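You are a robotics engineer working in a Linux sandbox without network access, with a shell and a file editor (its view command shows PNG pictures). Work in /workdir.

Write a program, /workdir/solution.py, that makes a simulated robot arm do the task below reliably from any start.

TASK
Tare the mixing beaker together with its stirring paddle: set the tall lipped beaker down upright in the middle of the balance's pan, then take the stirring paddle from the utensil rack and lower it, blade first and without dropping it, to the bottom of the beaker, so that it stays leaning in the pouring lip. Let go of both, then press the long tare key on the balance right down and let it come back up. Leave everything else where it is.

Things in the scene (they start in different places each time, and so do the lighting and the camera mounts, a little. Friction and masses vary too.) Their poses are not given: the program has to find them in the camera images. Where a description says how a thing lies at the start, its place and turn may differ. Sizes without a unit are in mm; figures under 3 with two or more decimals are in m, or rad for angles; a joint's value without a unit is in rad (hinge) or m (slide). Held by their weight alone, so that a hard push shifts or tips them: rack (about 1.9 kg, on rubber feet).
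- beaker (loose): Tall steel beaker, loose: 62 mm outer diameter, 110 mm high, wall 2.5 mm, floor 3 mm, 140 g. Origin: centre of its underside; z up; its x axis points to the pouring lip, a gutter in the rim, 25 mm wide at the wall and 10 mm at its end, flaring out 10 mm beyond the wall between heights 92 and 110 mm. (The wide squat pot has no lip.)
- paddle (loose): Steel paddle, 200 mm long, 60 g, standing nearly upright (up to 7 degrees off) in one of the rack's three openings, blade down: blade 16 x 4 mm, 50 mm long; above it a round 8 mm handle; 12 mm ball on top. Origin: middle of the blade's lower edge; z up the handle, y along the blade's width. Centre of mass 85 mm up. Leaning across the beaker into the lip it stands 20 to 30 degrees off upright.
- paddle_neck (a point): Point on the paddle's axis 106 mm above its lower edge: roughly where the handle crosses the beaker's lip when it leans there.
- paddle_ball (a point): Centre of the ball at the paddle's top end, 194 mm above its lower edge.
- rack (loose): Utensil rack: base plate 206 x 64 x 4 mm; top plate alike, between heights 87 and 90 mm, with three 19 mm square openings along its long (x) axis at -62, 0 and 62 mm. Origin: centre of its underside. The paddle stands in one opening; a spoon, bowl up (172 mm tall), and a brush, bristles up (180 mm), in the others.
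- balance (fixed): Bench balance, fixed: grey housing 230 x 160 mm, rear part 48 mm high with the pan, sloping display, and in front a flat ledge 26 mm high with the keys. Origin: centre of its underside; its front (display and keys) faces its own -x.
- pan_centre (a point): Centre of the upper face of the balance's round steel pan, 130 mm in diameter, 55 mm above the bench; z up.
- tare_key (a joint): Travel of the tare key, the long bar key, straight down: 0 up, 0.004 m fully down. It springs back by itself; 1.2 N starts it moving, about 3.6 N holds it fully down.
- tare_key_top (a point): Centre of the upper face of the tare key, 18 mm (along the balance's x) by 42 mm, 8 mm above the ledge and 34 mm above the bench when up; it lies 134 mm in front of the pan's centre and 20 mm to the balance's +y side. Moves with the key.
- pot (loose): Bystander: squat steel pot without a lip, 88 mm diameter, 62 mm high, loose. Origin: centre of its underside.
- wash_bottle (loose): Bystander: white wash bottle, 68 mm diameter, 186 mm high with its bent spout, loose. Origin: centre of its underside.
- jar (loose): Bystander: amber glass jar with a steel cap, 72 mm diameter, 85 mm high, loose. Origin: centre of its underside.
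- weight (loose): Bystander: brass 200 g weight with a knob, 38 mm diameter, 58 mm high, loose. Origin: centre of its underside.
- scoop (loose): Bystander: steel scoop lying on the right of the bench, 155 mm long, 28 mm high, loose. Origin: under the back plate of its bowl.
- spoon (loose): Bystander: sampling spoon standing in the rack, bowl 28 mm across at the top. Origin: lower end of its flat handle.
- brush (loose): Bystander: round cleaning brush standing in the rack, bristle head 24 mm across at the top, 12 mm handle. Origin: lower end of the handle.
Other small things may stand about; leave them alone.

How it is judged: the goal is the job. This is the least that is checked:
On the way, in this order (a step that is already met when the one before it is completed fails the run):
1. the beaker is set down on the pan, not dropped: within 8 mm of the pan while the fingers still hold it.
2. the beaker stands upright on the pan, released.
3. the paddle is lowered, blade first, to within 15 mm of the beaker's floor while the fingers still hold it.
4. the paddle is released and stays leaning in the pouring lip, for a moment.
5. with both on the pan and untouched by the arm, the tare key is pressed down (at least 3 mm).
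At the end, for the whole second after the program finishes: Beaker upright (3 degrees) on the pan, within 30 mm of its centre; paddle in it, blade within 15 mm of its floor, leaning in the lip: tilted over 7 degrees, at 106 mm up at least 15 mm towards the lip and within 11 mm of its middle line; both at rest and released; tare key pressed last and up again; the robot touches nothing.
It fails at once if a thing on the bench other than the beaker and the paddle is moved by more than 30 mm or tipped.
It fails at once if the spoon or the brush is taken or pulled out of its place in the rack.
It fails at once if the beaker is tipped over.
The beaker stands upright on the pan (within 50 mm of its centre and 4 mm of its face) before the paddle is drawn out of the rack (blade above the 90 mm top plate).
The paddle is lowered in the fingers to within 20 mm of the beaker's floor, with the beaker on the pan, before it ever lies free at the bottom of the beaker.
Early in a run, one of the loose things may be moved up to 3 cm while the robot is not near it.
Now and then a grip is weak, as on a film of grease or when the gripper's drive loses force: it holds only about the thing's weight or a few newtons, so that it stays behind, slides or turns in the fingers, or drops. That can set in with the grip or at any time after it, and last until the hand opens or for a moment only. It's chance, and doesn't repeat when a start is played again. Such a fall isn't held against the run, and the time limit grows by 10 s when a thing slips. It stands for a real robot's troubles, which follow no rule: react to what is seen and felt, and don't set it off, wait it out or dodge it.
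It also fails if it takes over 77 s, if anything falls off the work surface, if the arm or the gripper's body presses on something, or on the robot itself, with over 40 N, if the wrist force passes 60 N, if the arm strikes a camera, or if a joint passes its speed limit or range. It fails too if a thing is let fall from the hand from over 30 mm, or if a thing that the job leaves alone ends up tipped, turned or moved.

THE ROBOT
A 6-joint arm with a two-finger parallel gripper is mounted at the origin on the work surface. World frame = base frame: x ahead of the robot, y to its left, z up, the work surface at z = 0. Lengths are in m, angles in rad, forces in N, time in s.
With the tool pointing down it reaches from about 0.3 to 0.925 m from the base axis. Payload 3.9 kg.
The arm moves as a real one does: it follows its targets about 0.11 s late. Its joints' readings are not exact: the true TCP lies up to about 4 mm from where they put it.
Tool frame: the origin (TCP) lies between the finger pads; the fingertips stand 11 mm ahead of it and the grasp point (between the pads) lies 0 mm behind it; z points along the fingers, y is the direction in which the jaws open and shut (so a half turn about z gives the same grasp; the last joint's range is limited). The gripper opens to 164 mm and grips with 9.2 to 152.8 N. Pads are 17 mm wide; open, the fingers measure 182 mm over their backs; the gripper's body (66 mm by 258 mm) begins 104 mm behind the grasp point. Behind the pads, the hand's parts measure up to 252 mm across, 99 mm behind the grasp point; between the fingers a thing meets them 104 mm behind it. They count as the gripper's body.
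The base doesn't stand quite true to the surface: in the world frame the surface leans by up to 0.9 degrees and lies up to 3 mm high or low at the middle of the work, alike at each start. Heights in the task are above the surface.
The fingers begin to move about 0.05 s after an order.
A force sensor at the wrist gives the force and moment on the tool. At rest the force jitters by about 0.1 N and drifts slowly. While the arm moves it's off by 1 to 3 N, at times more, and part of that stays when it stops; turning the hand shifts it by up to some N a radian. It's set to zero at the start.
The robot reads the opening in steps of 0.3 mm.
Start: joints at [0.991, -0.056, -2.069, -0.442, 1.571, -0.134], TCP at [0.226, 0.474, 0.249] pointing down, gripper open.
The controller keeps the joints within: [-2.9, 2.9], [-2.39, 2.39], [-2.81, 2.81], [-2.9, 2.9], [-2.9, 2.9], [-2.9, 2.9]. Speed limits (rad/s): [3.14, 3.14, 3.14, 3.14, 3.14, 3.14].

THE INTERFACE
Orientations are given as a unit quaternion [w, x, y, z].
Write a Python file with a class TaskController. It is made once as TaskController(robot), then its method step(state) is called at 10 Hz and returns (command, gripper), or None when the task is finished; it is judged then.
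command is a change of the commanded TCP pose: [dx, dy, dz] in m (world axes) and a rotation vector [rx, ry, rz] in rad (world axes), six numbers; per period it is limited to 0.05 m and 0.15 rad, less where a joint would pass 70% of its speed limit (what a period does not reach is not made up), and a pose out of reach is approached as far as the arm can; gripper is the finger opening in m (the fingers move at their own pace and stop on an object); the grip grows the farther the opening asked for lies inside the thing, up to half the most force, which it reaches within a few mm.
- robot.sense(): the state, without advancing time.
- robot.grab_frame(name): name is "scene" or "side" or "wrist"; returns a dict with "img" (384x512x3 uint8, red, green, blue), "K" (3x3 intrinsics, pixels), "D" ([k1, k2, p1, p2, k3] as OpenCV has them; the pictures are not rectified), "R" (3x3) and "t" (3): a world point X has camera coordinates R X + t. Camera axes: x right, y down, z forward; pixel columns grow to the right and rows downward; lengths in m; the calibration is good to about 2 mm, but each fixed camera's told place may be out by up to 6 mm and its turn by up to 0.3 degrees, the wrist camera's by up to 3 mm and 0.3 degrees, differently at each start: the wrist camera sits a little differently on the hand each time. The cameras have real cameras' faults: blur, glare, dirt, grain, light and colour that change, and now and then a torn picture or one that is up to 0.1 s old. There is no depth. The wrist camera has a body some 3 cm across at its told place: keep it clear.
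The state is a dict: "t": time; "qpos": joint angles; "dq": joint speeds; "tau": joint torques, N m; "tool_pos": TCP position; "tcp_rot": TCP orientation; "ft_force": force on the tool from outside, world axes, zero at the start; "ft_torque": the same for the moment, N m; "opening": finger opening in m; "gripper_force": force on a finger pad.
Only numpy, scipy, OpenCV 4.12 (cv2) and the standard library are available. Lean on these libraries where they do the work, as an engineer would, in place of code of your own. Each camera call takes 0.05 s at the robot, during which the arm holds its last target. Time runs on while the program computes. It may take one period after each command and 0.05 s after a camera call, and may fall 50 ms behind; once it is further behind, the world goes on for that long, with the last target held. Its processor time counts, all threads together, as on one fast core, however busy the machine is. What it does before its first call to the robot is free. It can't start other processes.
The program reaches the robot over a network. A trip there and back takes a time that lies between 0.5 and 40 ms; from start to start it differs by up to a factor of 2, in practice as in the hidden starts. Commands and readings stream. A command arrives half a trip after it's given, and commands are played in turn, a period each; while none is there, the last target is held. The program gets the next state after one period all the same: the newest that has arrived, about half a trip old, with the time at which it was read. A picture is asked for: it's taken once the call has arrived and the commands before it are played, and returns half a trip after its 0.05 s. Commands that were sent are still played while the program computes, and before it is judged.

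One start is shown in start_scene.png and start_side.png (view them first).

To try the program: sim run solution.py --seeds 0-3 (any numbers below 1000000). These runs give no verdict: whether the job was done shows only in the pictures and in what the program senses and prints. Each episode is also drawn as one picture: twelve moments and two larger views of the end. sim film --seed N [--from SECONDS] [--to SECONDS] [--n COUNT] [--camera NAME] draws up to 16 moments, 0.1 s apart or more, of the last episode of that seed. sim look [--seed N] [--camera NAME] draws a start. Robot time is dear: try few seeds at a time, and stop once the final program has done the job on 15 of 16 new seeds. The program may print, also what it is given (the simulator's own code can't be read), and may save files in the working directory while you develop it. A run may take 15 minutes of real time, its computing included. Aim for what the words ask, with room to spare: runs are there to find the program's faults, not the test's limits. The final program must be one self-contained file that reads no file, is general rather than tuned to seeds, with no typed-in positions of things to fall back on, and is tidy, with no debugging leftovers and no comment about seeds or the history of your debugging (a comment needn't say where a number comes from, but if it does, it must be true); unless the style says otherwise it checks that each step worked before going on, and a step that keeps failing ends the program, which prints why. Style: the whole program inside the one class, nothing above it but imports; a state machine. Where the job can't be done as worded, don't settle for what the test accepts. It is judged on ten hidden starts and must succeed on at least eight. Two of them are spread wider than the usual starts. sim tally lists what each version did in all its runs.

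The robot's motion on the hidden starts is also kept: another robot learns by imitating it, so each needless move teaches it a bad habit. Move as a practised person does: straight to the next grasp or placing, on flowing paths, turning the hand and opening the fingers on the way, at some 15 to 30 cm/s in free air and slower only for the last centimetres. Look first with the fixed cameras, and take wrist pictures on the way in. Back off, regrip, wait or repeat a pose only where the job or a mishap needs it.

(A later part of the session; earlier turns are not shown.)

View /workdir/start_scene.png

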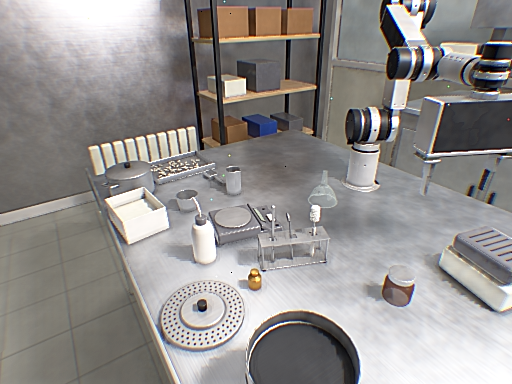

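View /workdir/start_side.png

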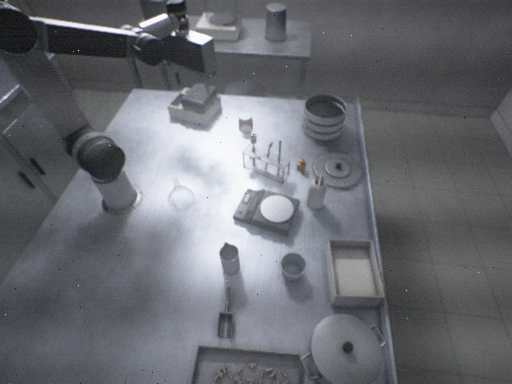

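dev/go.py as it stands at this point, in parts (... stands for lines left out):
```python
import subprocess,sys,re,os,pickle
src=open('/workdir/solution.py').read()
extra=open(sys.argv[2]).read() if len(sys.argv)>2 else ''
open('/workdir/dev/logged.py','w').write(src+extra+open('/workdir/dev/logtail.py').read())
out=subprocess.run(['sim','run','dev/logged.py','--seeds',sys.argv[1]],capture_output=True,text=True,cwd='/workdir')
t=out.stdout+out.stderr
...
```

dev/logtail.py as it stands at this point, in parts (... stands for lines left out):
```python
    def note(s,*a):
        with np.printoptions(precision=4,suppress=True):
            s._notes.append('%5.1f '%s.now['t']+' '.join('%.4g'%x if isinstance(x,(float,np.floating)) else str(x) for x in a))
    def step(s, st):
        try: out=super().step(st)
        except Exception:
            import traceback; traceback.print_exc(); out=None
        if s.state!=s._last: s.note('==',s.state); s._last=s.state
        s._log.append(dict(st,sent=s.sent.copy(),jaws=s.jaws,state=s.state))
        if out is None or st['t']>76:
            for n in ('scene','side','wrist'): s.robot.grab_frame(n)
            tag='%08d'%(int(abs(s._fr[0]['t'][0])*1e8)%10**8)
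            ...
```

```bash
cd /workdir; cat > solution.py <<'E'
import itertools
from collections import Counter, deque
from types import SimpleNamespace

import cv2
import numpy as np
from scipy.interpolate import BSpline
from scipy.ndimage import maximum_filter
from scipy.spatial.transform import Rotation


class TaskController:
    """Puts the beaker on the balance, leans the paddle in its lip and presses the tare key.

    A state machine: each state is a generator that yields once per control period and returns
    the name of the next state, or None to end.

        survey -> take_beaker -> place_beaker -> take_paddle -> draw_paddle
               -> lean_paddle -> check_lean -> press_key
        after a mishap: find_beaker, find_rack, retake_paddle

    Things are found by matching wire models with the edges in the pictures. Everything is in the
    bench frame (z = 0 on the surface). A thing's pose is [x, y, z, yaw]; the hand's pose is
    [x, y, z, tilt about x, tilt about y, yaw], with no tilt when it points straight down.
    """

    # Calibration of the cell: the surface in the world frame, measured by touch, and the offset
    # of the fingertips' outline in the wrist picture from where their model puts it.
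    BENCH_TURN = Rotation.from_rotvec([-0.0045, -0.0155, 0]).as_matrix()
    BENCH_ORIGIN = np.array([0, 0, -0.0082])
    TIP_BIAS = np.array([0.0012, -0.0003, 0])

    PERIOD = 0.1
    FAST = 0.28
    BRAKING = 0.5
    TURN_RATE = 1.2
    TRIES = 4

    BEAKER_WIDTH = 0.062
    BEAKER_HOLD = 0.089         # height of the grasp on the beaker
    HANDLE_WIDTH = 0.008
    PADDLE_HOLD = 0.168         # just below the ball, which catches on the pads if the handle slides
    SQUEEZE = 0.0012            # a light grip: a thing slides in it before the wrist is overloaded
    WEAK_GRIP = 7.0
    PAN_TOP = 0.055
    KEY = np.array([-0.134, 0.020, 0.034])      # from the pan's axis, in the balance's axes
    SLOTS = (-0.062, 0.0, 0.062)
    LEAN = np.radians(23)
    LIP_YAWS = np.radians(np.arange(-180, 180, 2))
    UP = np.array([0.0, 0.0, 1.0])

    def __init__(self, robot):
        self.robot = robot
        self.models = self.build_models()
        self.state, self.action = "survey", None
        self.failures = Counter()
        self.sent = None
        self.mount = None
        self.mount_shifts = self.lattice([-0.001, 0, 0], (0.006, 0.006, 0), (0.0003, 0.0003, 0))
        self.mount_votes = -np.linalg.norm(self.mount_shifts, axis=1)

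    def step(self, state):
        self.now = state
        self.tcp = self.BENCH_TURN.T @ (state["tool_pos"] - self.BENCH_ORIGIN)
        self.tool = self.BENCH_TURN.T @ Rotation.from_quat(state["tcp_rot"], scalar_first=True).as_matrix()
        if self.sent is None:
            self.sent = self.goal = self.along(self.tcp, -self.tool[:, 2], 0, np.arctan2(self.tool[1, 0], self.tool[0, 0]))
            self.recent = deque([self.goal] * 3, 3)
            self.jaws = state["opening"]
        while self.state:
            self.action = self.action or getattr(self, self.state)()
            try:
                next(self.action)
                return self.command(), self.jaws
            except StopIteration as end:
                self.state, self.action = end.value, None
        return None

    def retry(self, state, why):
        """The state that deals with a failed step, or None if that step keeps failing."""
        self.failures[why] += 1
        if self.failures[why] >= self.TRIES:
            print(f"Giving up after {self.TRIES} tries: {why}.")
            return None
        print(f"{why.capitalize()}; going on with {state}.")
        return state

    # ------------------------------------------------------------------ states

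    def survey(self):
        """Finds the balance, the beaker, the rack and the tall bystanders with the fixed cameras."""
        self.fixed_views = views = [self.look_fixed("scene"), self.look_fixed("side")]
        self.look_wrist()
        pans = np.array([c.pose for c in self.candidates("pan", views, self.bench_spots(0.008), count=3)])
        balance = self.candidates("balance", views, pans, np.radians(np.arange(-180, 180, 6)), 1)[0]
        self.balance, self.cans = balance.pose, self.find_cans(views)
        if balance.score < 0.3 or "beaker" not in self.cans:
            yield
            return self.retry("survey", "the balance or the beaker is not to be seen")
        self.beaker = self.cans["beaker"].copy()
        self.lips = np.zeros(len(self.LIP_YAWS))
        for view in views:
            self.see_lip(self.fit(self.models["beaker"], self.beaker, view, 0.009)[0], view)
        taken = [(pose, 0.075) for pose in self.cans.values()] + [(self.balance, 0.12)]
        spots, yaws = self.bench_spots(0.011, taken), np.radians(np.arange(-90, 90, 9))
        self.racks = [c.pose for c in self.candidates("rack", views, spots, yaws, 6)]
        self.adopt_rack()
        return "take_beaker"

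    def take_beaker(self):
        """Comes down on the beaker, the jaws clear of its lip, and grips it."""
        self.jaws = 0.1
        base = self.beaker[2]
        yaw, _ = self.beaker_yaws()
        viewpoint = self.beaker[:3] - 0.025 * self.heading(yaw)      # the hand hides what lies behind it
        high = max(0.27, base + 0.22) if self.apart(self.goal, viewpoint) > 0.1 else base + 0.2
        yield from self.travel([self.above(viewpoint, high, yaw), self.above(viewpoint, base + 0.2, yaw)],
                               self.FAST, 0.12, blend=0.06)
        view = self.look_wrist()
        if not self.see_beaker(view, 0.036):
            return self.retry("find_beaker", "the beaker is not where it was")
        if self.see_lip(self.beaker, view, 2) <= 0 and not self.failures["the lip is hidden"]:
            return self.retry("find_beaker", "the lip is hidden")
        yaw, _ = self.beaker_yaws()
        for _ in range(3):
            before = self.beaker.copy()
            yield from self.travel([self.above(before, min(self.goal[2], base + 0.155), yaw),
                                    self.above(before, base + 0.13, yaw)], 0.15, 0.08)
            if not self.see_beaker(self.look_wrist(), 0.036):
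                return self.retry("find_beaker", "the beaker is not where it was")
            if self.apart(before, self.beaker) < 0.006:
                break
        self.jaws = 0.086
        grasp = self.above(self.beaker, base + self.BEAKER_HOLD, yaw)
        if (yield from self.travel([self.above(grasp, base + 0.12, yaw), grasp], 0.12, 0.05, self.feeler(8))):
            self.halt()
            return self.retry("find_beaker", "the fingers struck something at the beaker")
        yield
        if not (yield from self.grip(self.BEAKER_WIDTH)):
            return self.retry("find_beaker", "the fingers did not close on the beaker")
        return "place_beaker"

    def place_beaker(self):
        """Carries the beaker over the pan, sets it down by feel and lets go."""
        start = self.goal.copy()
        _, yaw = self.beaker_yaws(start[5])
        lip = self.beaker[3] + yaw - start[5]
        carry = self.BEAKER_HOLD + self.carrying_height()
        seat = self.BEAKER_HOLD + self.PAN_TOP
        yield from self.travel([self.above(start, carry, start[5]), self.above(self.balance, carry, yaw)],
                               self.FAST, 0.1, self.empty, blend=0.025)
        if not self.empty():
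            view = self.look_wrist()
            self.see_balance(view, "balance")
            hanging = self.see_slip(view)
            low = min(seat + hanging + 0.004, self.goal[2])
            touched = yield from self.lower([self.above(self.balance, 0.5 * (low + self.goal[2]), yaw),
                                             self.above(self.balance, low, yaw)], hanging + 0.012, 0.008, 3)
        if self.empty():
            self.beaker = np.r_[self.tcp[:2], 0, self.beaker[3] + self.sent[5] - start[5]]
            self.halt()
            return self.retry("find_beaker", "the beaker slipped out of the fingers")
        if not touched:
            print("Giving up: the pan is not to be felt under the beaker.")
            return None
        self.beaker = np.r_[self.tcp[:2], self.PAN_TOP, lip]
        self.lips = 1.5 * np.exp(-(self.wrap(self.LIP_YAWS - lip) / 0.3) ** 2)
        yield from self.release(0.086, 0.07)
        yield from self.travel([self.above(self.goal, 0.235, yaw)], self.FAST, 0.2)
        seen = self.see_beaker(self.look_wrist(), 0.015) or self.see_beaker(self.look_wrist(), 0.036)
        if not seen or self.apart(self.beaker, self.balance) > 0.015:
            return self.retry("find_beaker", "the beaker does not stand in the middle of the pan")
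        return "take_paddle"

    def take_paddle(self):
        """Comes down along the paddle, the jaws across the rack, and grips it below the ball."""
        self.jaws = 0.044
        yaw = self.rack[3]
        viewpoint = self.opening_centre() - 0.03 * self.heading(yaw)
        yield from self.travel([self.above(self.goal, 0.27, self.goal[5]), self.above(viewpoint, 0.255, yaw)],
                               self.FAST, 0.1, blend=0.03)
        view = self.look_wrist()
        if not self.see_rack(view, 0.036):
            return self.retry("find_rack", "the rack is not where it was")
        self.choose_slot()
        self.see_ball(view)
        if self.see_beaker(view, 0.006):
            self.see_lip(self.beaker, view, 2)
        yaw = self.rack[3]
        foot, axis = self.paddle_in_rack()
        yield from self.travel([self.along(foot, axis, 0.24, yaw), self.along(foot, axis, 0.213, yaw)], 0.15, 0.06)
        view = self.look_wrist()
        if not (self.see_rack(view, 0.009) and self.see_ball(view)):
            return self.retry("find_rack", "the paddle's ball is not to be seen")
        if not (yield from self.close_on_handle(*self.paddle_in_rack(), yaw, lambda v: self.see_rack(v, 0.003))):
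            return self.retry("find_rack", "the fingers did not close on the paddle")
        return "draw_paddle"

    def draw_paddle(self):
        """Draws the paddle up through the middle of its opening, which the blade only just passes."""
        grasp, yaw = self.goal.copy(), self.goal[5]
        ahead, across = self.heading(yaw), self.heading(yaw + np.pi / 2)
        foot, axis = self.paddle_in_rack()
        off_pad = (foot + self.PADDLE_HOLD * axis - self.tcp) @ ahead
        centre = self.opening_centre() - off_pad * ahead + self.sent[:3] - self.tcp
        self.hold = self.tcp[2] - foot[2]
        for forward, sideways in ((0, 0), (0, 1.6), (0, -1.6), (2.5, 0), (-2.5, 0), (2, 3), (-2, -3), (-2, 3), (2, -3)):
            line = centre + (forward * ahead + sideways * across) / 1e3
            yield from self.travel([self.above(line, min(self.goal[2] + 0.012, grasp[2] + 0.027), yaw),
                                    self.above(line, grasp[2] + 0.027, yaw)], 0.08, 0.04, self.weak)
            if self.weak():
                yield from self.travel([grasp], 0.03, 0.02, self.feeler(5))
                self.halt()
                return self.retry("find_rack", "the grip on the paddle gave way")
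            pull = self.feeler(-3.5)
            if not ((yield from self.travel([self.above(line, grasp[2] + 0.042, yaw)], 0.035, 0.035, pull))
                    or (yield from self.travel([self.above(line, grasp[2] + 0.1, yaw)], 0.15, 0.15, self.feeler(-7)))):
                return "lean_paddle"
            print("The blade caught under the rack's plate; shifting it.")
            self.halt()
            yield from self.travel([self.above(line, self.goal[2] - 0.007, yaw)], 0.04, 0.04)
            yield from self.pause(2)
        yield from self.travel([grasp], 0.04, 0.02, self.feeler(5))
        self.halt()
        return self.retry("find_rack", "the blade does not pass the opening")

    def lean_paddle(self):
        """Lowers the paddle into the beaker, tilting it into the lip on the way down, and lets go."""
        lip = self.heading(self.beaker[3])
        yaw = self.goal[5] + self.wrap(2 * (self.beaker[3] + np.pi / 2 - self.goal[5])) / 2
        floor = self.beaker[:3] + 0.003 * self.UP

        def holding(height, inward, tilt, aside=0.0):
            """The hand's pose for a blade `height` above the floor and `inward` from its centre."""
            axis = np.sin(tilt) * lip + np.cos(tilt) * self.UP
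            foot = floor + height * self.UP - inward * lip + aside * self.heading(yaw)
            return self.along(foot, axis, self.hold, yaw)

        if self.apart(self.goal, self.beaker) > 0.08:
            clear = self.hold + 0.21        # the blade passes over the spoon and the brush
            yield from self.travel([self.above(self.goal, clear, self.goal[5]), self.above(floor, clear, yaw),
                                    holding(0.13, 0, 0)], self.FAST, 0.14, self.empty, blend=0.025)
        for aside in (0, 0.012, -0.012):
            path = [holding(0.1, 0, 0.05, aside), holding(0.04, 0.012, 0.85 * self.LEAN, aside),
                    holding(0.006, 0.016, self.LEAN, aside)]
            touched = not self.empty() and (yield from self.lower(path[self.goal[2] < path[0][2]:], 0.014, 0.012, 2))
            if not touched or self.tcp[2] < path[-1][2] + 0.035:
                break
            print("The blade met the beaker's rim; shifting it.")
            yield from self.travel([holding(0.135, 0, 0, aside)], 0.1, 0.1)
            yield from self.travel([holding(0.135, 0, 0, -0.012 if aside else 0.012)], 0.1, 0.1)
        else:
            print("Giving up: the blade does not go into the beaker.")
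            return None
        if self.empty():
            print("The paddle slipped out of the fingers.")
            self.halt()
        yield from self.release(0.05, 0.028)
        yield from self.travel([self.goal - np.r_[0.06 * self.tool[:, 2], 0, 0, 0]], 0.2, 0.2)
        return "check_lean"

    def check_lean(self):
        """On the way to the key, checks that the paddle leans in the lip."""
        self.key_pose = self.plan_press()
        viewpoint = self.key_pose + [0, 0, 0.1, 0, 0, 0]
        self.jaws = 0.0
        yield from self.travel([np.r_[viewpoint[:2], max(self.goal[2], 0.24), viewpoint[3:]], viewpoint], self.FAST, 0.12)
        for _ in range(2):
            view = self.look_wrist()
            self.see_balance(view, "pan_and_key")
            self.see_beaker(view, 0.012)
            found = self.see_leaning([view])
            if found and self.in_lip():
                return "press_key"
            yield from self.pause(3)
        if found:
            return self.retry("retake_paddle", "the paddle does not lean in the lip")
        return self.retry("find_rack", "the paddle is not in the beaker")

    def press_key(self):
        """Presses the tare key to its stop with the closed fingers and lets it come up."""
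        touch = self.plan_press()
        rise = np.array([0, 0, 1, 0, 0, 0])
        yield from self.travel([touch + 0.03 * rise, touch + 0.005 * rise], 0.15, 0.03, self.feeler(8))
        stop = self.feeler(5, 4)
        pressed = ((yield from self.travel([touch], 0.015, 0.015, stop))
                   or (yield from self.travel([touch - 0.009 * rise], 0.005, 0.005, stop)))
        depth = touch[2] - self.tcp[2]
        self.halt()
        yield
        yield from self.travel([touch + 0.05 * rise], 0.15, 0.1)
        yield from self.pause(2)
        if pressed and 0.0015 < depth < 0.007:
            print("Done: beaker and paddle are on the pan and the tare key has been pressed.")
            return None
        self.see_balance(self.look_wrist(), "pan_and_key")
        return self.retry("press_key", "the tare key did not go right down")

    def find_beaker(self):
        """Lets go, stands back and looks for the beaker on the bench and on the pan."""
        yaw = self.goal[5]
        yield from self.release(0.1, 0.07)
        viewpoint = self.beaker[:3] - 0.05 * self.heading(yaw)
        yield from self.travel([self.above(self.goal, max(self.goal[2], 0.25), yaw), self.above(viewpoint, 0.25, yaw)],
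                               self.FAST, 0.1, blend=0.025)
        yield from self.pause(2)
        view = self.look_wrist()
        on_bench = self.fit(self.models["mouth"], np.r_[self.beaker[:2], 0, 0], view, 0.08, par=0.45)
        on_pan = self.fit(self.models["mouth"], np.r_[self.balance[:2], self.PAN_TOP, 0], view, 0.05, par=0.45)
        pose, evidence = max(on_bench, on_pan, key=lambda found: found[1])
        if evidence > 0:
            self.beaker[:3] = pose[:3]
            self.lips = 0.3 * np.cos(self.LIP_YAWS - self.beaker[3])
            self.see_lip(self.beaker, view, 3)
            return "take_beaker"
        cans = self.find_cans([self.look_fixed("scene"), self.look_fixed("side")])
        self.beaker[:3] = cans.get("beaker", self.beaker)[:3]
        return self.retry("find_beaker", "no upright beaker is to be seen")

    def find_rack(self):
        """Lets go, stands back and looks at the whole rack for the paddle."""
        yield from self.release(0.044, 0.02)
        viewpoint = self.above(self.rack[:3] - 0.05 * self.heading(self.rack[3]), 0.27, self.rack[3])
        yield from self.travel([self.above(self.goal, 0.27, self.goal[5]), viewpoint], self.FAST, 0.1, blend=0.02)
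        yield from self.pause(2)
        view = self.look_wrist()
        if not self.see_rack(view, 0.04):
            self.racks = [pose for pose in self.racks if self.apart(pose, self.rack) > 0.04] or self.racks
            self.adopt_rack()
            return self.retry("find_rack", "no rack is to be seen")
        self.rack_views = self.rack_views[:2] + self.rack_views[-1:] * 3
        self.choose_slot()
        if not self.see_ball(view):
            return self.retry("find_rack", "the paddle is not in the rack")
        return "take_paddle"

    def retake_paddle(self):
        """Grips a paddle that stands in the beaker but not in its lip, and stands it upright."""
        self.jaws = 0.05
        views = [self.look_wrist()]
        foot, axis = self.paddle
        yaw = self.goal[5] + self.wrap(2 * (np.arctan2(axis[1], axis[0]) + np.pi / 2 - self.goal[5])) / 2
        yield from self.travel([self.above(self.goal, 0.31, self.goal[5]), self.along(foot, axis, 0.28, yaw),
                                self.along(foot, axis, 0.23, yaw)], self.FAST, 0.05, blend=0.025)
        yield from self.pause(2)
        if self.see_leaning(views + [self.look_wrist()]) and (yield from self.close_on_handle(*self.paddle, yaw)):
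            self.hold = self.PADDLE_HOLD
            yield from self.travel([self.goal + [0, 0, 0.02, 0, 0, 0],
                                    self.above(self.beaker, self.PAN_TOP + self.hold + 0.05, yaw)], 0.1, 0.1)
            return "lean_paddle"
        yield from self.release(0.05, 0.028)
        yield from self.travel([self.along(foot, axis, 0.25, yaw)], 0.2, 0.2)
        return self.retry("check_lean", "the fingers did not close on the paddle")

    # ------------------------------------------------------------------ planning

    def obstacles(self):
        """Upright cylinders [x, y, radius, top] that the hand and the carried beaker must miss."""
        sizes = {"pot": (0.044, 0.062), "jar": (0.036, 0.085), "bottle": (0.034, 0.186)}
        things = [[*pose[:2], *sizes[name]] for name, pose in self.cans.items() if name in sizes]
        return np.array(things + [[*self.opening_centre(slot)[:2], 0.028, 0.2] for slot in self.SLOTS])

    def clearance(self, poses, obstacles):
        """For each pose of the hand, the least gap between the gripper's body and the obstacles."""
        points = np.concatenate([np.c_[obstacles[:, :2], obstacles[:, 3] - drop] for drop in (0.015, 0.04, 0.065)])
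        local = (points - poses[:, None, :3]) @ self.attitude(poses).as_matrix()
        outside = np.maximum(np.abs(local - [0, 0, -0.2]) - [0.033, 0.129, 0.101], 0)
        return (np.linalg.norm(outside, axis=2) - np.tile(obstacles[:, 2], 3)).min(1)

    def beaker_yaws(self, grasp=None):
        """The hand's yaw for gripping the beaker and for setting it down, with the least turning.

        The jaws keep clear of the lip, and the lip ends up towards a side of the balance, where
        the leaning paddle is out of the way of the key."""
        turns = np.radians(np.arange(-140, 141, 4))
        grasps = np.arctan2(self.beaker[1], self.beaker[0]) + turns if grasp is None else np.array([grasp])
        places = np.arctan2(self.balance[1], self.balance[0]) + turns
        poses = np.array([self.above(self.beaker, self.beaker[2] + self.BEAKER_HOLD, yaw) for yaw in grasps])
        lip_in_hand = self.beaker[3] - grasps
        gripping = (np.abs(grasps - self.goal[5]) + 20 * np.maximum(np.abs(np.sin(lip_in_hand)) - 0.5, 0)
                    + 100 * np.maximum(0.01 - self.clearance(poses, self.obstacles()), 0))
        lip_on_pan = places + lip_in_hand[:, None] - self.balance[3]
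        cost = (gripping[:, None] + np.abs(places - grasps[:, None]) + np.abs(places - self.rack[3])
                + 20 * np.maximum(np.abs(np.cos(lip_on_pan)) - 0.3, 0))
        i, j = np.unravel_index(cost.argmin(), cost.shape)
        return grasps[i], places[j]

    def carrying_height(self):
        """Height of the beaker's underside on its way to the pan, with room for it to slide down."""
        way = np.linspace(self.beaker[:2], self.balance[:2], 30)
        tops = [top for x, y, radius, top in self.obstacles() if self.apart(way, np.array([x, y])).min() < radius + 0.05]
        return max([self.PAN_TOP, *tops]) + 0.035

    def plan_press(self):
        """The pose in which the fingertips touch the key, turned or tilted if the rack is close."""
        key = self.balance[:3] + Rotation.from_euler("z", self.balance[3]).apply(self.KEY)
        ball = self.beaker[:3] + 0.065 * self.heading(self.beaker[3])
        obstacles = np.vstack([self.obstacles(), [*self.beaker[:2], 0.035, 0.18], [*ball[:2], 0.015, 0.24]])
        options = self.lattice([0, 0], (0.45, 0.45), (0.15, 0.15))
        poses = np.array([[*key[:2], key[2] + 0.011 * np.cos(roll) + 0.007 * abs(np.sin(roll)),
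                           *roll * self.heading(self.balance[3] + turn)[:2], self.balance[3] + turn]
                          for turn, roll in options])
        cost = np.abs(options) @ [1, 2.1] + 200 * np.maximum(0.015 - self.clearance(poses, obstacles), 0)
        return poses[cost.argmin()]

    def opening_centre(self, slot=None):
        return self.rack[:3] + (self.slot if slot is None else slot) * self.heading(self.rack[3])

    def paddle_in_rack(self):
        rots, feet = self.standing(self.rack, self.slot, self.ball)
        return feet[0], rots[0, :, 2]

    def in_lip(self):
        foot, axis = self.paddle
        neck = foot + 0.106 * axis - self.beaker[:3]
        forward, sideways = (neck @ self.heading(self.beaker[3] + turn) for turn in (0, np.pi / 2))
        return axis[2] < np.cos(np.radians(14)) and forward > 0.018 and abs(sideways) < 0.011

    # ------------------------------------------------------------------ moving and feeling

    def command(self):
        """The step to the mean of the last goals, which rounds off every change of speed."""
        self.recent.append(self.goal)
        before, self.sent = self.sent, np.mean(self.recent, 0)
        turn = (self.attitude(self.sent) * self.attitude(before).inv()).as_rotvec()
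        return np.r_[self.BENCH_TURN @ (self.sent - before)[:3], self.BENCH_TURN @ turn]

    def travel(self, poses, cruise, arrive, until=None, blend=0.15):
        """Moves on a spline to the last pose, cutting the corners at the others within about twice
        `blend`. Returns whether `until` ended the move."""
        knots = [self.goal]
        for i, (a, b) in enumerate(itertools.pairwise([self.goal, *poses])):
            share = 2 * blend / max(np.linalg.norm(b[:3] - a[:3]), 1e-9)
            after_corner, before_corner = i > 0, i < len(poses) - 1
            if share * (after_corner + before_corner) < 1:
                knots += [a + share * (b - a)] * after_corner + [b + share * (a - b)] * before_corner
            knots.append(b)
        degree = min(len(knots) - 1, 2)
        breaks = np.r_[[0] * degree, np.linspace(0, 1, len(knots) - degree + 1), [1] * degree]
        path = BSpline(breaks, np.array(knots), degree)(np.linspace(0, 1, 200))
        moves = np.diff(path, axis=0)
        lengths, turns = np.linalg.norm(moves[:, :3], axis=1), np.linalg.norm(moves[:, 3:], axis=1)
        pace = np.minimum(cruise, np.sqrt(arrive ** 2 + 2 * self.BRAKING * np.cumsum(lengths[::-1])[::-1]))
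        times = np.r_[0, np.cumsum(np.maximum(lengths / pace, turns / self.TURN_RATE))]
        ticks = max(1, int(np.ceil(times[-1] / self.PERIOD - 0.1)))
        for t in np.arange(1, ticks + 1) / ticks * times[-1]:
            self.goal = np.array([np.interp(t, times, column) for column in path.T])
            yield
            if until and until():
                return True
        return False

    def pause(self, ticks, until=None):
        for _ in range(ticks):
            if until and until():
                return
            yield

    def halt(self):
        """Stops where the hand is, which takes off any force that it presses with."""
        self.goal = np.r_[self.tcp, self.sent[3:]]
        self.recent.extend([self.goal] * self.recent.maxlen)

    def feeler(self, limit, settle=2):
        """A test for the upward force having changed by `limit` from its level in the first periods."""
        level = [self.now["ft_force"][2]]

        def felt():
            force = self.now["ft_force"][2]
            change = (force - np.median(level)) / limit
            if len(level) <= settle:
                level.append(force)
                return change > 1 + 3 / abs(limit)
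            return change > 1
        return felt

    def lower(self, path, depth, creep, limit):
        """Lowers the held thing along `path`, then creeps down until it touches. Returns whether it did."""
        bump = self.feeler(7)
        ended = yield from self.travel(path, 0.14, 0.02, lambda: bump() or self.empty())
        if not ended:
            touch = self.feeler(limit, 4)
            ended = yield from self.travel([self.goal - [0, 0, depth, 0, 0, 0]], creep, creep,
                                           lambda: touch() or self.empty())
        self.halt()
        return ended

    def grip(self, width):
        """Closes on a thing of that width, afresh if the grip is weak. Returns whether it is held."""
        for _ in range(self.TRIES):
            self.jaws = width - self.SQUEEZE
            last = np.inf
            for _ in range(12):
                yield
                if abs(self.now["opening"] - last) < 0.0005:
                    break
                last = self.now["opening"]
            if self.empty() or abs(last - width) > 0.003:
                return False
            if not self.weak():
                return True
            print("The grip is weak; gripping afresh.")
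            yield from self.release(width + 0.014, width + 0.01)
        return False

    def close_on_handle(self, foot, axis, yaw, look=None):
        """Slides the open jaws down past the ball and grips the handle. Returns whether it is held."""
        path = [self.along(foot, axis, height, yaw) for height in (0.203, self.PADDLE_HOLD)]
        if (yield from self.travel(path, 0.12, 0.05, self.feeler(8))):
            self.halt()
            return False
        self.jaws = 0.022
        yield from self.pause(3)
        self.jaws = self.HANDLE_WIDTH - self.SQUEEZE
        if look:
            look(self.look_wrist())
        return (yield from self.grip(self.HANDLE_WIDTH))

    def release(self, opening, clear):
        self.jaws = opening
        yield from self.pause(10, lambda: self.now["opening"] > clear)

    def weak(self):
        return self.now["gripper_force"] < self.WEAK_GRIP

    def empty(self):
        return self.now["gripper_force"] < 0.05 and self.now["opening"] < self.jaws + 0.0005

    # ------------------------------------------------------------------ finding things

    def bench_spots(self, step, taken=()):
        """A grid of poses over the part of the bench within reach, but for the circles that are taken."""
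        spots = self.lattice([0.56, 0, 0, 0], (0.3, 0.54, 0, 0), (step, step, 0, 0))
        reach = np.hypot(spots[:, 0], spots[:, 1])
        keep = (reach > 0.31) & (reach < 0.9)
        for pose, radius in taken:
            keep &= self.apart(spots, pose) > radius
        return spots[keep]

    def candidates(self, name, views, spots, yaws=(0.0,), count=4):
        """The places where a model best fits both fixed cameras' pictures, the best first."""
        model, found = self.models[name], []
        table = np.array([sum(self.match(model, turn, spots[:, :3], view, "soft") for view in views)
                          for turn in Rotation.from_euler("z", yaws).as_matrix()])
        spots, values = np.c_[spots[:, :3], np.array(yaws)[table.argmax(0)]], table.max(0)
        for _ in range(count):
            spot = spots[values.argmax()]
            values[self.apart(spots, spot) < 0.025] = -np.inf
            trials = self.lattice(spot, (0.008, 0.008, 0, 0.105 * (len(yaws) > 1)), (0.002, 0.002, 0, 0.035))
            each = np.array([self.match(model, *self.upright(trials), view).reshape(9, 9, -1) for view in views])
            each = 0.7 * maximum_filter(each, (1, 5, 5, 1)) + 0.3 * each        # the cameras disagree by some mm
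            total = (0.7 * each.mean(0) + 0.3 * each.min(0)).ravel()
            found.append(SimpleNamespace(name=name, score=total.max(), pose=trials[total.argmax()]))
        return sorted(found, key=lambda c: -c.score)

    def find_cans(self, views):
        """The round things by name. They compete for the places, so that none is taken for another."""
        spots, cans = self.bench_spots(0.008), {}
        found = [c for name in ("beaker", "jar", "pot", "bottle") for c in self.candidates(name, views, spots)]
        for c in sorted(found, key=lambda c: -c.score):
            if c.score > 0.28 and c.name not in cans and all(self.apart(c.pose, p) > 0.06 for p in cans.values()):
                cans[c.name] = c.pose
        return cans

    def adopt_rack(self):
        """Takes the best remaining candidate for the rack."""
        self.rack = self.racks[0]
        self.rack_views = [(view, self.fit(self.models["rack"], self.rack, view, 0.009, 0.04)[0])
                           for view in self.fixed_views]
        self.choose_slot()

    def see_balance(self, view, model):
        pose, evidence = self.fit(self.models[model], self.balance, view, 0.012, 0.04, par=0.4)
        if evidence > 0.02:
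            self.balance = pose

    def see_beaker(self, view, reach):
        pose, evidence = self.fit(self.models["mouth"], self.beaker, view, reach, par=0.4)
        if evidence > 0.02:
            self.beaker = pose
        return evidence > 0.02

    def see_lip(self, pose, view, weight=1):
        """Adds a picture's votes for the lip's direction. Returns its vote for the one that leads."""
        trials = self.upright(np.c_[np.tile(pose[:3], (len(self.LIP_YAWS), 1)), self.LIP_YAWS])
        votes = self.match(self.models["lip"], *trials, view) - 0.5 * self.match(self.models["lip_gap"], *trials, view)
        votes = (votes - 0.15) * (self.project(self.models["lip"], *trials, view)[1].max(1) < view.rows)
        self.lips = self.lips + weight * votes
        self.beaker[3] = self.LIP_YAWS[self.lips.argmax()]
        return votes[self.lips.argmax()]

    def see_slip(self, view):
        """How much lower than it was gripped the beaker may hang in the fingers."""
        trials = self.lattice([0, 0, self.BEAKER_HOLD + 0.014], (0.004, 0, 0.016), (0.001, 0, 0.002))
        upside_down = np.diag([1.0, -1.0, -1.0])
        scores = self.match(self.models["mouth"], upside_down, trials, view.from_hand, "sharp")
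        slip = trials[scores.argmax(), 2] - self.BEAKER_HOLD
        return slip + 0.004 if slip > 0.005 else 0.0

    def see_rack(self, view, reach):
        """Fits the top plate together with those edges below it that it does not hide."""
        pose, below = self.rack, self.models["rack_base"]
        for span in (reach, 0.003):
            eye = Rotation.from_euler("z", -pose[3]).apply(-view.R.T @ view.t - pose[:3])
            through = below[:, :2] + (eye[:2] - below[:, :2]) * (0.09 - below[:, 2:3]) / (eye[2] - below[:, 2:3])
            model = np.vstack([self.models["plate"], below[(np.abs(through) > [0.106, 0.035]).any(1)]])
            pose, evidence = self.fit(model, pose, view, span, 0.08 * (span > 0.005) + 0.01, par=0.22)
        if evidence > 0.01:
            self.rack = pose
            self.rack_views.append((view, pose))
        return evidence > 0.01

    def standing(self, rack, slot, tops):
        """Poses of a utensil in an opening, for offsets of its top from the opening's axis."""
        tops = np.atleast_2d(tops)
        necks = np.clip(0.44 * tops, -0.0055, 0.0055)
        turn = Rotation.from_euler("z", rack[3])
        neck, top = (turn.apply(np.c_[xy + [slot, 0], np.full(len(xy), z)]) + rack[:3]
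                     for xy, z in ((necks, 0.0885), (tops, 0.198)))
        rots = self.pointing(top - neck)
        return rots, top - 0.194 * rots[:, :, 2]

    def choose_slot(self):
        """Decides from all pictures of the rack which openings hold the paddle and the brush."""
        tops = self.lattice([0, 0], (0.018, 0.018), (0.002, 0.002))

        def evidence(name, slot, tops):
            return sum(self.match(self.models[name], *self.standing(rack, slot, tops), view, par=0.3)
                       for view, rack in self.rack_views) - 5 * np.linalg.norm(tops, axis=1)
        paddle = [evidence("paddle", slot, tops) for slot in self.SLOTS]
        brush = [evidence("brush", slot, tops[::2]).max() for slot in self.SLOTS]
        _, i = max((paddle[i].max() + brush[j], i) for i, j in itertools.permutations(range(3), 2))
        self.slot, self.ball = self.SLOTS[i], tops[paddle[i].argmax()]

    def see_ball(self, view):
        """Finds the paddle's ball over its opening in a wrist picture."""
        def score(field):
            def of(tops):
                poses = self.standing(self.rack, self.slot, tops)
                return sum(self.match(self.models[name], *poses, view, field) for name in ("ball", "paddle")) / 2
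            return of
        tops = self.lattice([0, 0], (0.021, 0.021), (0.001, 0.001))
        top = self.climb(score("sharp"), tops[score("edges")(tops).argmax()], (0.0005, 0.0005), 2)
        seen = score("edges")(top)[0] > 0.33
        if seen:
            self.ball = top
        return seen

    def see_leaning(self, views):
        """Finds the paddle standing in the beaker, by where its foot is and where it passes the rim."""
        def poses(trials):
            trials = np.atleast_2d(trials)
            feet, necks = (self.beaker[:3] + np.c_[xy, np.full(len(xy), z)]
                           for xy, z in ((trials[:, :2], 0.004), (trials[:, 2:], 0.11)))
            return self.pointing(necks - feet), feet

        def score(field):
            return lambda trials: np.mean([self.match(self.models["paddle"], *poses(trials), view, field)
                                           for view in views], 0)
        feet = self.lattice([0, 0], (0.027, 0.027), (0.003, 0.003))
        feet = feet[np.linalg.norm(feet, axis=1) < 0.027]
        necks = [(0.032 if abs(turn) < 0.3 else 0.024) * self.heading(self.beaker[3] + turn)[:2]
                 for turn in np.radians(np.arange(-180, 180, 6))]
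        trials = np.c_[np.repeat(feet, len(necks), 0), np.tile(necks, (len(feet), 1))]
        best = self.climb(score("edges"), trials[score("soft")(trials).argmax()], [0.001] * 4, 2)
        rots, feet = poses(best)
        self.paddle = feet[0], rots[0, :, 2]
        return score("edges")(best)[0] > 0.35

    # ------------------------------------------------------------------ pictures and matching

    def look_fixed(self, name):
        return self.make_view([self.robot.grab_frame(name) for _ in range(2)])

    def look_wrist(self):
        """A wrist picture, its camera's place corrected by where the fingertips are seen."""
        view = self.make_view([self.robot.grab_frame("wrist")], wrist=True)
        opening = self.robot.sense()["opening"]
        if self.mount is None:
            self.mount = view.R @ self.tool, view.R @ self.tcp + view.t
        turn, tcp = self.mount
        if opening > 0.03 and abs(opening - self.now["opening"]) < 0.001:
            told = SimpleNamespace(**{**vars(view), "R": turn, "t": tcp, "rows": 230})
            self.mount_votes += self.match(self.fingertips(opening), np.eye(3), self.mount_shifts, told, "sharp")
        shift = turn @ (self.mount_shifts[self.mount_votes.argmax()] + self.TIP_BIAS)
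        view.t = view.t + shift
        view.from_hand = SimpleNamespace(**{**vars(view), "R": turn, "t": tcp + shift})
        return view

    def make_view(self, frames, wrist=False):
        """A camera's pose and fields of edge direction (as doubled angles), evened out for contrast."""
        frame = frames[-1]
        img = np.mean([f["img"][:232 if wrist else None] for f in frames], 0, dtype=np.float32)
        around = np.array([[1, 1, 1], [1, 0, 1], [1, 1, 1]], np.uint8)
        img = np.clip(img, cv2.erode(img, around) - 10, cv2.dilate(img, around) + 10)       # stuck pixels
        if np.any(frame["D"]):
            img = cv2.undistort(img, frame["K"], frame["D"])
        log = cv2.GaussianBlur(np.log(img + 20), (0, 0), 0.5)
        gx, gy = (cv2.Scharr(log, cv2.CV_32F, *order, scale=1 / 32) for order in ((1, 0), (0, 1)))
        xx, yy, xy = (cv2.transform(p, np.full((1, 3), 1 / 3)) for p in (gx * gx, gy * gy, gx * gy))
        tensor = cv2.GaussianBlur(cv2.merge([xx - yy, 2 * xy, xx + yy]), (0, 0), 0.6 if wrist else 0.8)
        direction, power = tensor[..., :2], tensor[..., 2:]
        power = power + 3 * np.median(power[::3, ::3]) + 0.008 ** 2
        edges = direction / power
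        return SimpleNamespace(
            K=frame["K"], R=frame["R"] @ self.BENCH_TURN, t=frame["R"] @ self.BENCH_ORIGIN + frame["t"],
            rows=214 if wrist else len(img),        # the gripper's body fills the wrist picture below this row
            edges=edges, soft=cv2.GaussianBlur(edges, (0, 0), 1.3), sharp=edges * (100 * power) ** 0.25)

    @staticmethod
    def project(model, rots, origins, view):
        """Pixel, direction and weight of each of a model's points, for each pose."""
        turn = (view.R @ rots).astype(np.float32).reshape(-1, 3, 3).transpose(1, 0, 2)
        shift = (origins @ view.R.T + view.t).astype(np.float32).T[:, :, None]
        x, y, z = turn @ model[:, :3].T + shift
        tx, ty, tz = turn @ model[:, 3:6].T
        nx, ny, nz = turn @ model[:, 6:9].T
        facing = x * nx + y * ny + z * nz <= 0
        x, y = x / z, y / z
        dx, dy = tx - x * tz, ty - y * tz
        length = np.sqrt(dx * dx + dy * dy + 1e-9)
        dx, dy = dx / length, dy / length
        if model[:, 9].any():
            out = model[:, 9] / z * np.sqrt(1 + (x * dy - y * dx) ** 2)
            x, y = x - out * dy, y + out * dx
        K = view.K.astype(np.float32)
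        return x * K[0, 0] + K[0, 2], y * K[1, 1] + K[1, 2], dx, dy, facing * np.minimum(2 * length, 1)

    def match(self, model, rots, origins, view, field="edges", par=0.0):
        """For each pose, how much better than `par` the model lies along edges. Hidden points count 0."""
        scores = []
        for i in range(0, len(origins), 500):
            part = slice(i, i + 500)
            u, v, dx, dy, weight = self.project(model, rots if rots.ndim == 2 else rots[part], origins[part], view)
            edge = cv2.remap(getattr(view, field), u, v, cv2.INTER_LINEAR)
            agreement = edge[..., 0] * (dy * dy - dx * dx) - 2 * edge[..., 1] * dx * dy - par
            scores.append((agreement * weight * (v < view.rows)).sum(1) / (weight.sum(1) + 1e-6))
        return np.concatenate(scores)

    def fit(self, model, guess, view, reach, turn=0.0, par=0.0):
        """The best upright pose within `reach` and `turn` of a guess, and the evidence for it."""
        def score(field):
            return lambda poses: self.match(model, *self.upright(poses), view, field, par)
        trials = self.lattice(guess, (reach, reach, 0, turn), (0.003, 0.003, 0, 0.04))
        rough = self.match(model[::2], *self.upright(trials), view, "soft", par / 2)
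        trials = np.vstack([self.lattice(trials[i], (0.001, 0.001, 0, 0.02 * (turn > 0)), (0.001, 0.001, 0, 0.02))
                            for i in np.argsort(rough)[-12:]])
        pose = trials[score("edges")(trials).argmax()]
        pose = self.climb(score("sharp"), pose, (0.0005, 0.0005, 0, 0.005 * (turn > 0)), 2)
        return pose, score("edges")(pose)[0]

    def climb(self, score, start, steps, rounds):
        """Pattern search; `score` rates all neighbours at once."""
        best, steps = np.array(start, float), np.array(steps, float)
        for _ in range(rounds):
            for _ in range(4):
                trials = self.lattice(best, steps, steps)
                top = score(trials).argmax()
                best = trials[top]
                if top == len(trials) // 2:
                    break
            steps = steps / 2
        return best

    # ------------------------------------------------------------------ wire models
    # Sizes are given in mm. A row is a point, its edge's direction, the side that must face the
    # camera (or zeros), and how far the outline of a round part lies from the point.

    def build_models(self):
        line, ring, box, rod = self.line, self.ring, self.box, self.rod

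        def can(radius, height):
            return ring(radius - 1, height, 20) + rod(radius, 5, height - 5, 12) + ring(radius, 0, 16, 1)
        ball = [[0, 0, 0.194, np.cos(a), np.sin(a), 0, 0, 0, 0, 0.006] for a in np.arange(16) * np.pi / 8]
        posts = [row for x in (-99, 99) for y in (-28, 28) for row in line((x, y, 5), (x, y, 85), 20)]
        stems = [row for x in (-62, 0, 62) for row in line((x, 0, 95), (x, 0, 170), 20)]
        holes = [row for x in (-62, 0, 62) for row in box(x - 9.5, x + 9.5, -9.5, 9.5, 89, 5)]
        lip = [row for side in (-1, 1) for row in line((29, 12 * side, 110), (40, 4.5 * side, 110), 3)]
        housing = (box(-152, 78, -80, 80, 3, 20, 1) + line((-152, -80, 26), (-152, 80, 26), 20)
                   + line((-70, 80, 48), (78, 80, 48), 20) + line((-70, -80, 48), (78, -80, 48), 20)
                   + line((78, -80, 48), (78, 80, 48), 20))
        models = dict(
            beaker=can(31, 110), pot=can(44, 62), jar=can(36, 85),
            bottle=rod(34, 5, 110, 12) + ring(34, 0, 16, 1) + rod(14, 135, 155, 10) + ring(14, 155, 8),
            mouth=ring(31, 110, 36) + ring(28.5, 110, 36) + ring(28.5, 3, 24, -1),
            lip=lip + line((41, -3, 110), (41, 3, 110), 3),
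            lip_gap=ring(30, 110, 5, span=(-14, 14)),
            pan=ring(65, 55, 30),
            pan_and_key=ring(65, 55, 48) + box(-143, -125, -1, 41, 34, 3),
            balance=ring(65, 55, 48) + box(-143, -125, -1, 41, 34, 5) + housing,
            rack=box(-103, 103, -32, 32, 89, 20) + box(-103, 103, -32, 32, 3, 20, 1) + posts + stems,
            plate=box(-103, 103, -32, 32, 89.5, 6) + holes,
            rack_base=box(-103, 103, -32, 32, 3, 8) + posts,
            ball=ball,
            paddle=rod(4, 90, 186, 8) + ball,
            brush=rod(12, 138, 178, 8) + ring(12, 180, 12) + rod(6, 90, 115, 12))
        return {name: np.array(rows, np.float32) for name, rows in models.items()}

    def fingertips(self, opening):
        """The fingertips' outline as the wrist camera sees it, in the tool frame."""
        rows, y = [], opening * 500
        for side in (-1, 1):
            rows += self.line((8.5, side * (y + 1.5), 11), (8.5, side * (y + 7), 11), 1.1)
            rows += self.line((7, side * y, 11), (-3, side * y, 11), 1.5)
            rows += self.line((8.5, side * (y + 8), 8), (8.5, side * (y + 9), -20), 5)
        return np.array(rows, np.float32)

    @staticmethod
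    def line(a, b, pitch, facing=(0, 0, 0), radius=0.0):
        a, b = np.array(a, float), np.array(b, float)
        length = np.linalg.norm(b - a)
        count = max(1, round(length / pitch))
        return [[*(a + (b - a) * (i + 0.5) / count) / 1e3, *(b - a) / length, *facing, radius / 1e3]
                for i in range(count)]

    @staticmethod
    def ring(radius, z, count, facing=0, span=(0, 360)):
        angles = np.radians(span[0] + (np.arange(count) + 0.5) / count * (span[1] - span[0]))
        return [[radius * c / 1e3, radius * s / 1e3, z / 1e3, -s, c, 0, facing * c, facing * s, 0, 0]
                for c, s in zip(np.cos(angles), np.sin(angles))]

    def box(self, x0, x1, y0, y1, z, pitch, facing=0):
        return (self.line((x0, y0, z), (x1, y0, z), pitch, (0, -facing, 0))
                + self.line((x0, y1, z), (x1, y1, z), pitch, (0, facing, 0))
                + self.line((x0, y0, z), (x0, y1, z), pitch, (-facing, 0, 0))
                + self.line((x1, y0, z), (x1, y1, z), pitch, (facing, 0, 0)))

    def rod(self, radius, z0, z1, pitch):
        return [row for r in (radius, -radius) for row in self.line((0, 0, z0), (0, 0, z1), pitch, radius=r)]

    # ------------------------------------------------------------------ geometry

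    @staticmethod
    def lattice(centre, spans, steps):
        axes = [np.arange(-round(span / step), round(span / step) + 1) * step if span else [0.0]
                for span, step in zip(spans, steps)]
        return np.stack(np.meshgrid(*axes, indexing="ij"), -1).reshape(-1, len(axes)) + centre

    def upright(self, poses):
        poses = np.atleast_2d(poses)
        return Rotation.from_rotvec(poses[:, 3:] * self.UP).as_matrix(), poses[:, :3]

    def tilts(self, axes):
        """Rotation vectors that tip the vertical over to these axes."""
        hinge = np.cross(self.UP, axes)
        size = np.linalg.norm(hinge, axis=-1, keepdims=True)
        return hinge * np.arctan2(size, axes[..., 2:]) / np.maximum(size, 1e-9)

    def pointing(self, axes):
        return Rotation.from_rotvec(self.tilts(axes)).as_matrix()

    def attitude(self, poses):
        tilt = Rotation.from_rotvec(poses[..., 3:] * [1, 1, 0])
        return tilt * Rotation.from_rotvec(poses[..., 5:] * self.UP) * Rotation.from_rotvec([np.pi, 0, 0])

    def along(self, foot, axis, height, yaw):
        """The hand's pose `height` up an axis from its foot, pointing down that axis."""
        return np.r_[foot + height * axis, self.tilts(axis)[:2], yaw]

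    @staticmethod
    def above(place, z, yaw):
        return np.array([place[0], place[1], z, 0, 0, yaw])

    @staticmethod
    def heading(yaw):
        return np.array([np.cos(yaw), np.sin(yaw), 0])

    @staticmethod
    def apart(a, b):
        return np.linalg.norm(a[..., :2] - b[..., :2], axis=-1)

    @staticmethod
    def wrap(angle):
        return (angle + np.pi) % (2 * np.pi) - np.pi
E
python3 - <<'E'
s=open('dev/logtail.py').read()
s=s.replace('''    def step(s, st):''','''    def fit(s,m,g,v,*a,**k):
        p,e=super().fit(m,g,v,*a,**k); s._e=e; return p,e
    def climb(s,score,*a):
        b=super().climb(score,*a); s._c=score(b)[0] if len(b)!=3 else 0; return b
    def see_beaker(s,v,r):
        o=super().see_beaker(v,r); s.note('beaker',o,s.beaker,s._e); return o
    def see_balance(s,v,m):
        super().see_balance(v,m); s.note('balance',s.balance,s._e)
    def see_rack(s,v,r):
        o=super().see_rack(v,r); s.note('rack',o,s.rack,s._e,'hole',s.opening_centre()[:2]*1e3); return o
    def see_lip(s,p,v,w=1):
        o=super().see_lip(p,v,w); s.note('lip',np.degrees(s.beaker[3]),o); return o
    def see_slip(s,v):
        o=super().see_slip(v); s.note('slip',o); return o
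    def see_ball(s,v):
        o=super().see_ball(v); q=[s.match(s.models[n],*s.standing(s.rack,s.slot,s.ball),v)[0] for n in('ball','paddle')]
        s.note('ball',o,s.slot,s.ball*1e3,*q); return o
    def see_leaning(s,v):
        o=super().see_leaning(v); f,a=s.paddle; R=Rotation.from_euler('z',-s.beaker[3])
        s.note('leaning',o,s._c,'foot',R.apply(f-s.beaker[:3])*1e3,'neck',R.apply(f+.106*a-s.beaker[:3])*1e3,'tilt',np.degrees(np.arccos(a[2]))); return o
    def adopt_rack(s):
        super().adopt_rack(); s.note('survey',s.balance,s.beaker,s.rack,s.slot)
    def halt(s):
        super().halt(); s.note('halt',s.tcp*1e3,s.now['ft_force'][2])
    def plan_press(s):
        o=super().plan_press(); s.note('press',o); return o
    def retry(s,a,b):
        s.note('RETRY',b); return super().retry(a,b)
    def step(s, st):''').replace("dict(st,sent=s.sent.copy()","dict(st,tool_pos=s.tcp,sent=s.sent.copy()").replace("st['t']>76","st['t']>70")
open('dev/logtail.py','w').write(s)
E
python3 dev/go.py 18-21; python3 dev/grips.py 18,19,20,21
```

```text

seed 18: ran (17.66 s, 0.25 s of it while the program computed)
  peaks : {'wrist_N': 7.96, 'joint_speed': 0.29}
  printed:
    Traceback (most recent call last):
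      File "/workdir/dev/logged.py", line 919, in step
        try: out=super().step(st)
                 ~~~~~~~~~~~~^^^^
      File "/workdir/dev/logged.py", line 73, in step
        next(self.action)
        ~~~~^^^^^^^^^^^^^
      File "/workdir/dev/logged.py", line 246, in lean_paddle
        touched = not self.empty() and (yield from self.lower(path[self.goal[2] < path[0][2]:], 0.014, 0.012, 2))
                                                              ~~~~^^^^^^^^^^^^^^^^^^^^^^^^^^^^
    TypeError: slice indices must be integers or None or have an __index__ method
    TAG 48551015
        0.0 lip -118 0.125
        0.0 lip 162 0.4417
        0.0 survey [ 0.568  -0.008   0.     -0.2094] [ 0.388  -0.392   0.      2.8274] [0.479  0.411  0.     0.5233] -0.062
        0.0 == take_beaker
        3.9 beaker True [ 0.3918 -0.3733  0.      2.8274] 0.3805
        3.9 lip 162 0.7685
        4.6 beaker True [ 0.3918 -0.3745  0.      2.8274] 0.2645
        5.6 == place_beaker
        7.5 balance [ 0.567  -0.0175  0.     -0.2569] 0.1492
        7.5 slip 0
        8.7 halt [567.4673 -17.1486 144.7731] 4.684
        9.3 beaker True [ 0.567  -0.0156  0.055   4.2029] 0.1577
        9.3 == take_paddle
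       11.0 rack True [0.475  0.404  0.     0.6183] 0.1399 hole [424.479  368.0607]
       11.0 ball True -0.062 [12.75 -8.  ] 0.4507 0.4784
       11.0 beaker True [ 0.575  -0.0206  0.055   4.2029] 0.08983
       11.0 lip -120 -0
       11.6 rack True [0.4753 0.4032 0.     0.6033] 0.1323 hole [424.1956 368.0725]
       11.6 ball True -0.062 [-0.25  0.  ] 0.4205 0.6408
       12.4 rack True [0.4755 0.4032 0.     0.6058] 0.1876 hole [424.5338 367.945 ]
       12.9 == draw_paddle
       14.2 == lean_paddle
       16.2 mount [-4.3  0.9  0. ]
seed 19: ran (15.43 s, 0.23 s of it while the program computed)
  peaks : {'wrist_N': 8.65, 'joint_speed': 0.51}
  printed:
    Traceback (most recent call last):
      File "/workdir/dev/logged.py", line 919, in step
        try: out=super().step(st)
                 ~~~~~~~~~~~~^^^^
      File "/workdir/dev/logged.py", line 73, in step
        next(self.action)
        ~~~~^^^^^^^^^^^^^
      File "/workdir/dev/logged.py", line 246, in lean_paddle
        touched = not self.empty() and (yield from self.lower(path[self.goal[2] < path[0][2]:], 0.014, 0.012, 2))
                                                              ~~~~^^^^^^^^^^^^^^^^^^^^^^^^^^^^
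    TypeError: slice indices must be integers or None or have an __index__ method
    TAG 48582496
        0.0 lip -12 0.2663
        0.0 lip -16 0.6324
        0.0 survey [ 0.608  -0.036   0.     -0.2094] [ 0.54   -0.27    0.     -0.2793] [ 0.516   0.213   0.     -0.4712] 0.062
        0.0 == take_beaker
        3.6 beaker True [ 0.557  -0.2595  0.     -0.2793] 0.4357
        3.6 lip -18 0.5563
        4.2 beaker True [ 0.5597 -0.259   0.     -0.3142] 0.2885
        5.2 == place_beaker
        6.5 balance [ 0.6075 -0.0365  0.     -0.2169] 0.1483
        6.5 slip 0
        7.7 halt [608.0066 -36.3378 144.9156] 6.603
        8.3 beaker True [ 0.607  -0.0348  0.055  -1.4732] 0.1882
        8.3 == take_paddle
        9.4 rack True [ 0.5215  0.2115  0.     -0.4937] 0.1645 hole [576.0952 182.1169]
        9.4 ball True 0.062 [16.25 -7.5 ] 0.4833 0.4728
        9.4 beaker True [ 0.6083 -0.0363  0.055  -1.4732] 0.2813
        9.4 lip -86 0.7313
       10.1 rack True [ 0.5185  0.2135  0.     -0.4937] 0.1695 hole [573.0952 184.1169]
       10.1 ball True 0.062 [-0.5   0.25] 0.4761 0.3141
       10.9 rack True [ 0.5182  0.2135  0.     -0.4912] 0.1364 hole [572.9184 184.2534]
       11.4 == draw_paddle
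       12.7 == lean_paddle
       14.0 mount [-2.5 -1.2  0. ]
seed 20: ran (16.52 s, 0.25 s of it while the program computed)
  peaks : {'wrist_N': 13.18, 'joint_speed': 0.4}
  printed:
    Traceback (most recent call last):
      File "/workdir/dev/logged.py", line 919, in step
        try: out=super().step(st)
                 ~~~~~~~~~~~~^^^^
      File "/workdir/dev/logged.py", line 73, in step
        next(self.action)
        ~~~~^^^^^^^^^^^^^
      File "/workdir/dev/logged.py", line 246, in lean_paddle
        touched = not self.empty() and (yield from self.lower(path[self.goal[2] < path[0][2]:], 0.014, 0.012, 2))
                                                              ~~~~^^^^^^^^^^^^^^^^^^^^^^^^^^^^
    TypeError: slice indices must be integers or None or have an __index__ method
    TAG 50328974
        0.0 lip -108 0.1075
        0.0 lip 174 0.5865
        0.0 survey [0.552 0.008 0.    0.   ] [ 0.47   -0.414   0.      3.0369] [0.595  0.176  0.     0.1221] 0.062
        0.0 == take_beaker
        4.1 beaker True [ 0.4728 -0.434   0.      3.0369] 0.4669
        4.1 lip 174 0.7443
        4.8 beaker True [ 0.4728 -0.4335  0.      3.0369] 0.3872
        5.8 == place_beaker
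        7.8 balance [0.5572 0.0153 0.     0.01  ] 0.1604
        7.8 slip 0
        9.0 halt [557.7595  15.4568 144.9495] 8.813
        9.6 beaker True [0.5583 0.0152 0.055  1.8393] 0.2241
        9.6 == take_paddle
       10.7 rack True [0.5965 0.1832 0.     0.1846] 0.1132 hole [657.4468 194.6291]
       10.7 ball True 0.062 [  6.75 -14.75] 0.4389 0.462
       10.7 beaker True [0.5563 0.0105 0.055  1.8393] 0.04967
       10.7 lip 106 -0
       11.2 rack True [0.596  0.1827 0.     0.1746] 0.1215 hole [657.0576 193.519 ]
       11.2 ball True 0.062 [0.5  0.75] 0.6779 0.5756
       12.1 rack True [0.596  0.1835 0.     0.1571] 0.08542 hole [657.2367 193.1989]
       12.6 == draw_paddle
       13.8 == lean_paddle
       15.1 mount [-2.8  0.3  0. ]
seed 21: ran (17.27 s, 0.28 s of it while the program computed)
  peaks : {'wrist_N': 12.81, 'joint_speed': 0.34}
  printed:
    Traceback (most recent call last):
      File "/workdir/dev/logged.py", line 919, in step
        try: out=super().step(st)
                 ~~~~~~~~~~~~^^^^
      File "/workdir/dev/logged.py", line 73, in step
        next(self.action)
        ~~~~^^^^^^^^^^^^^
      File "/workdir/dev/logged.py", line 246, in lean_paddle
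        touched = not self.empty() and (yield from self.lower(path[self.goal[2] < path[0][2]:], 0.014, 0.012, 2))
                                                              ~~~~^^^^^^^^^^^^^^^^^^^^^^^^^^^^
    TypeError: slice indices must be integers or None or have an __index__ method
    TAG 48604855
seed 18 drawn, picture: /workdir/pics/film_40_18.png
seed 19 drawn, picture: /workdir/pics/film_40_19.png
seed 20 drawn, picture: /workdir/pics/film_40_20.png
seed 21 drawn, picture: /workdir/pics/film_40_21.png
4 run
        0.0 lip -78 0.00676
        0.0 lip -80 0.5263
        0.0 survey [ 0.588   0.092   0.     -0.2094] [ 0.648  -0.228   0.     -1.3963] [0.529 0.279 0.    0.   ] -0.062
        0.0 == take_beaker
        3.8 beaker True [ 0.6693 -0.2513  0.     -1.3963] 0.3215
        3.8 lip -80 0.7659
        4.5 beaker True [ 0.6685 -0.2508  0.     -1.3963] 0.2589
        5.5 == place_beaker
        7.2 balance [ 0.5905  0.096   0.     -0.2069] 0.1785
        7.2 slip 0.01
        9.6 halt [591.2499  96.642  145.0774] 10.41
       10.2 beaker True [ 0.5895  0.0969  0.055  -2.0687] 0.2291
       10.2 == take_paddle
       11.3 rack True [0.5343 0.286  0.     0.035 ] 0.1407 hole [472.288  283.8304]
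       11.3 ball True -0.062 [-2.   1.5] 0.6643 0.4743
       11.3 beaker True [ 0.5917  0.0966  0.055  -2.0687] 0.2246
       11.3 lip -122 0.5946
       11.9 rack True [0.5338 0.286  0.     0.0325] 0.2077 hole [471.7827 283.9854]
       11.9 ball True -0.062 [-1.75  0.75] 0.7295 0.6381
       12.8 rack True [0.5338 0.287  0.     0.0375] 0.1688 hole [471.7936 284.6755]
       13.2 == draw_paddle
       14.5 == lean_paddle
       15.8 mount [-1.6  0.9  0. ]
18 place_beaker 61.7/42x30 85.1/0x1 85.8/0x1 86.1/0x1
18 draw_paddle 8.3/57x34
   Fz 0.0 1.7 -3.5 -2.9 -2.1 -2.0 -1.9 -2.1 -2.3 -2.6 -3.2 -3.4 -2.8
19 place_beaker 61.7/42x24 85.1/0x1 85.8/0x1 86.1/0x1
19 draw_paddle 8.3/57x27
   Fz 0.0 1.1 -3.3 -3.3 -2.6 -2.2 -2.4 -2.4 -3.0 -3.0 -3.8 -3.2 -3.5
20 place_beaker 61.7/42x31 84.8/0x1 85.8/0x1 86.1/0x1
20 draw_paddle 8.3/57x26
   Fz 0.0 0.2 -3.7 -3.3 -1.5 -1.6 -1.9 -1.1 -2.2 -1.7 -2.6 -2.9 -2.5
21 place_beaker 61.7/42x40 85.1/0x1 85.8/0x1 86.1/0x1
21 draw_paddle 8.3/57x27
   Fz 0.0 1.8 -3.2 -2.9 -1.8 -1.2 -1.7 -1.8 -2.0 -1.7 -2.4 -2.1 -3.2
```

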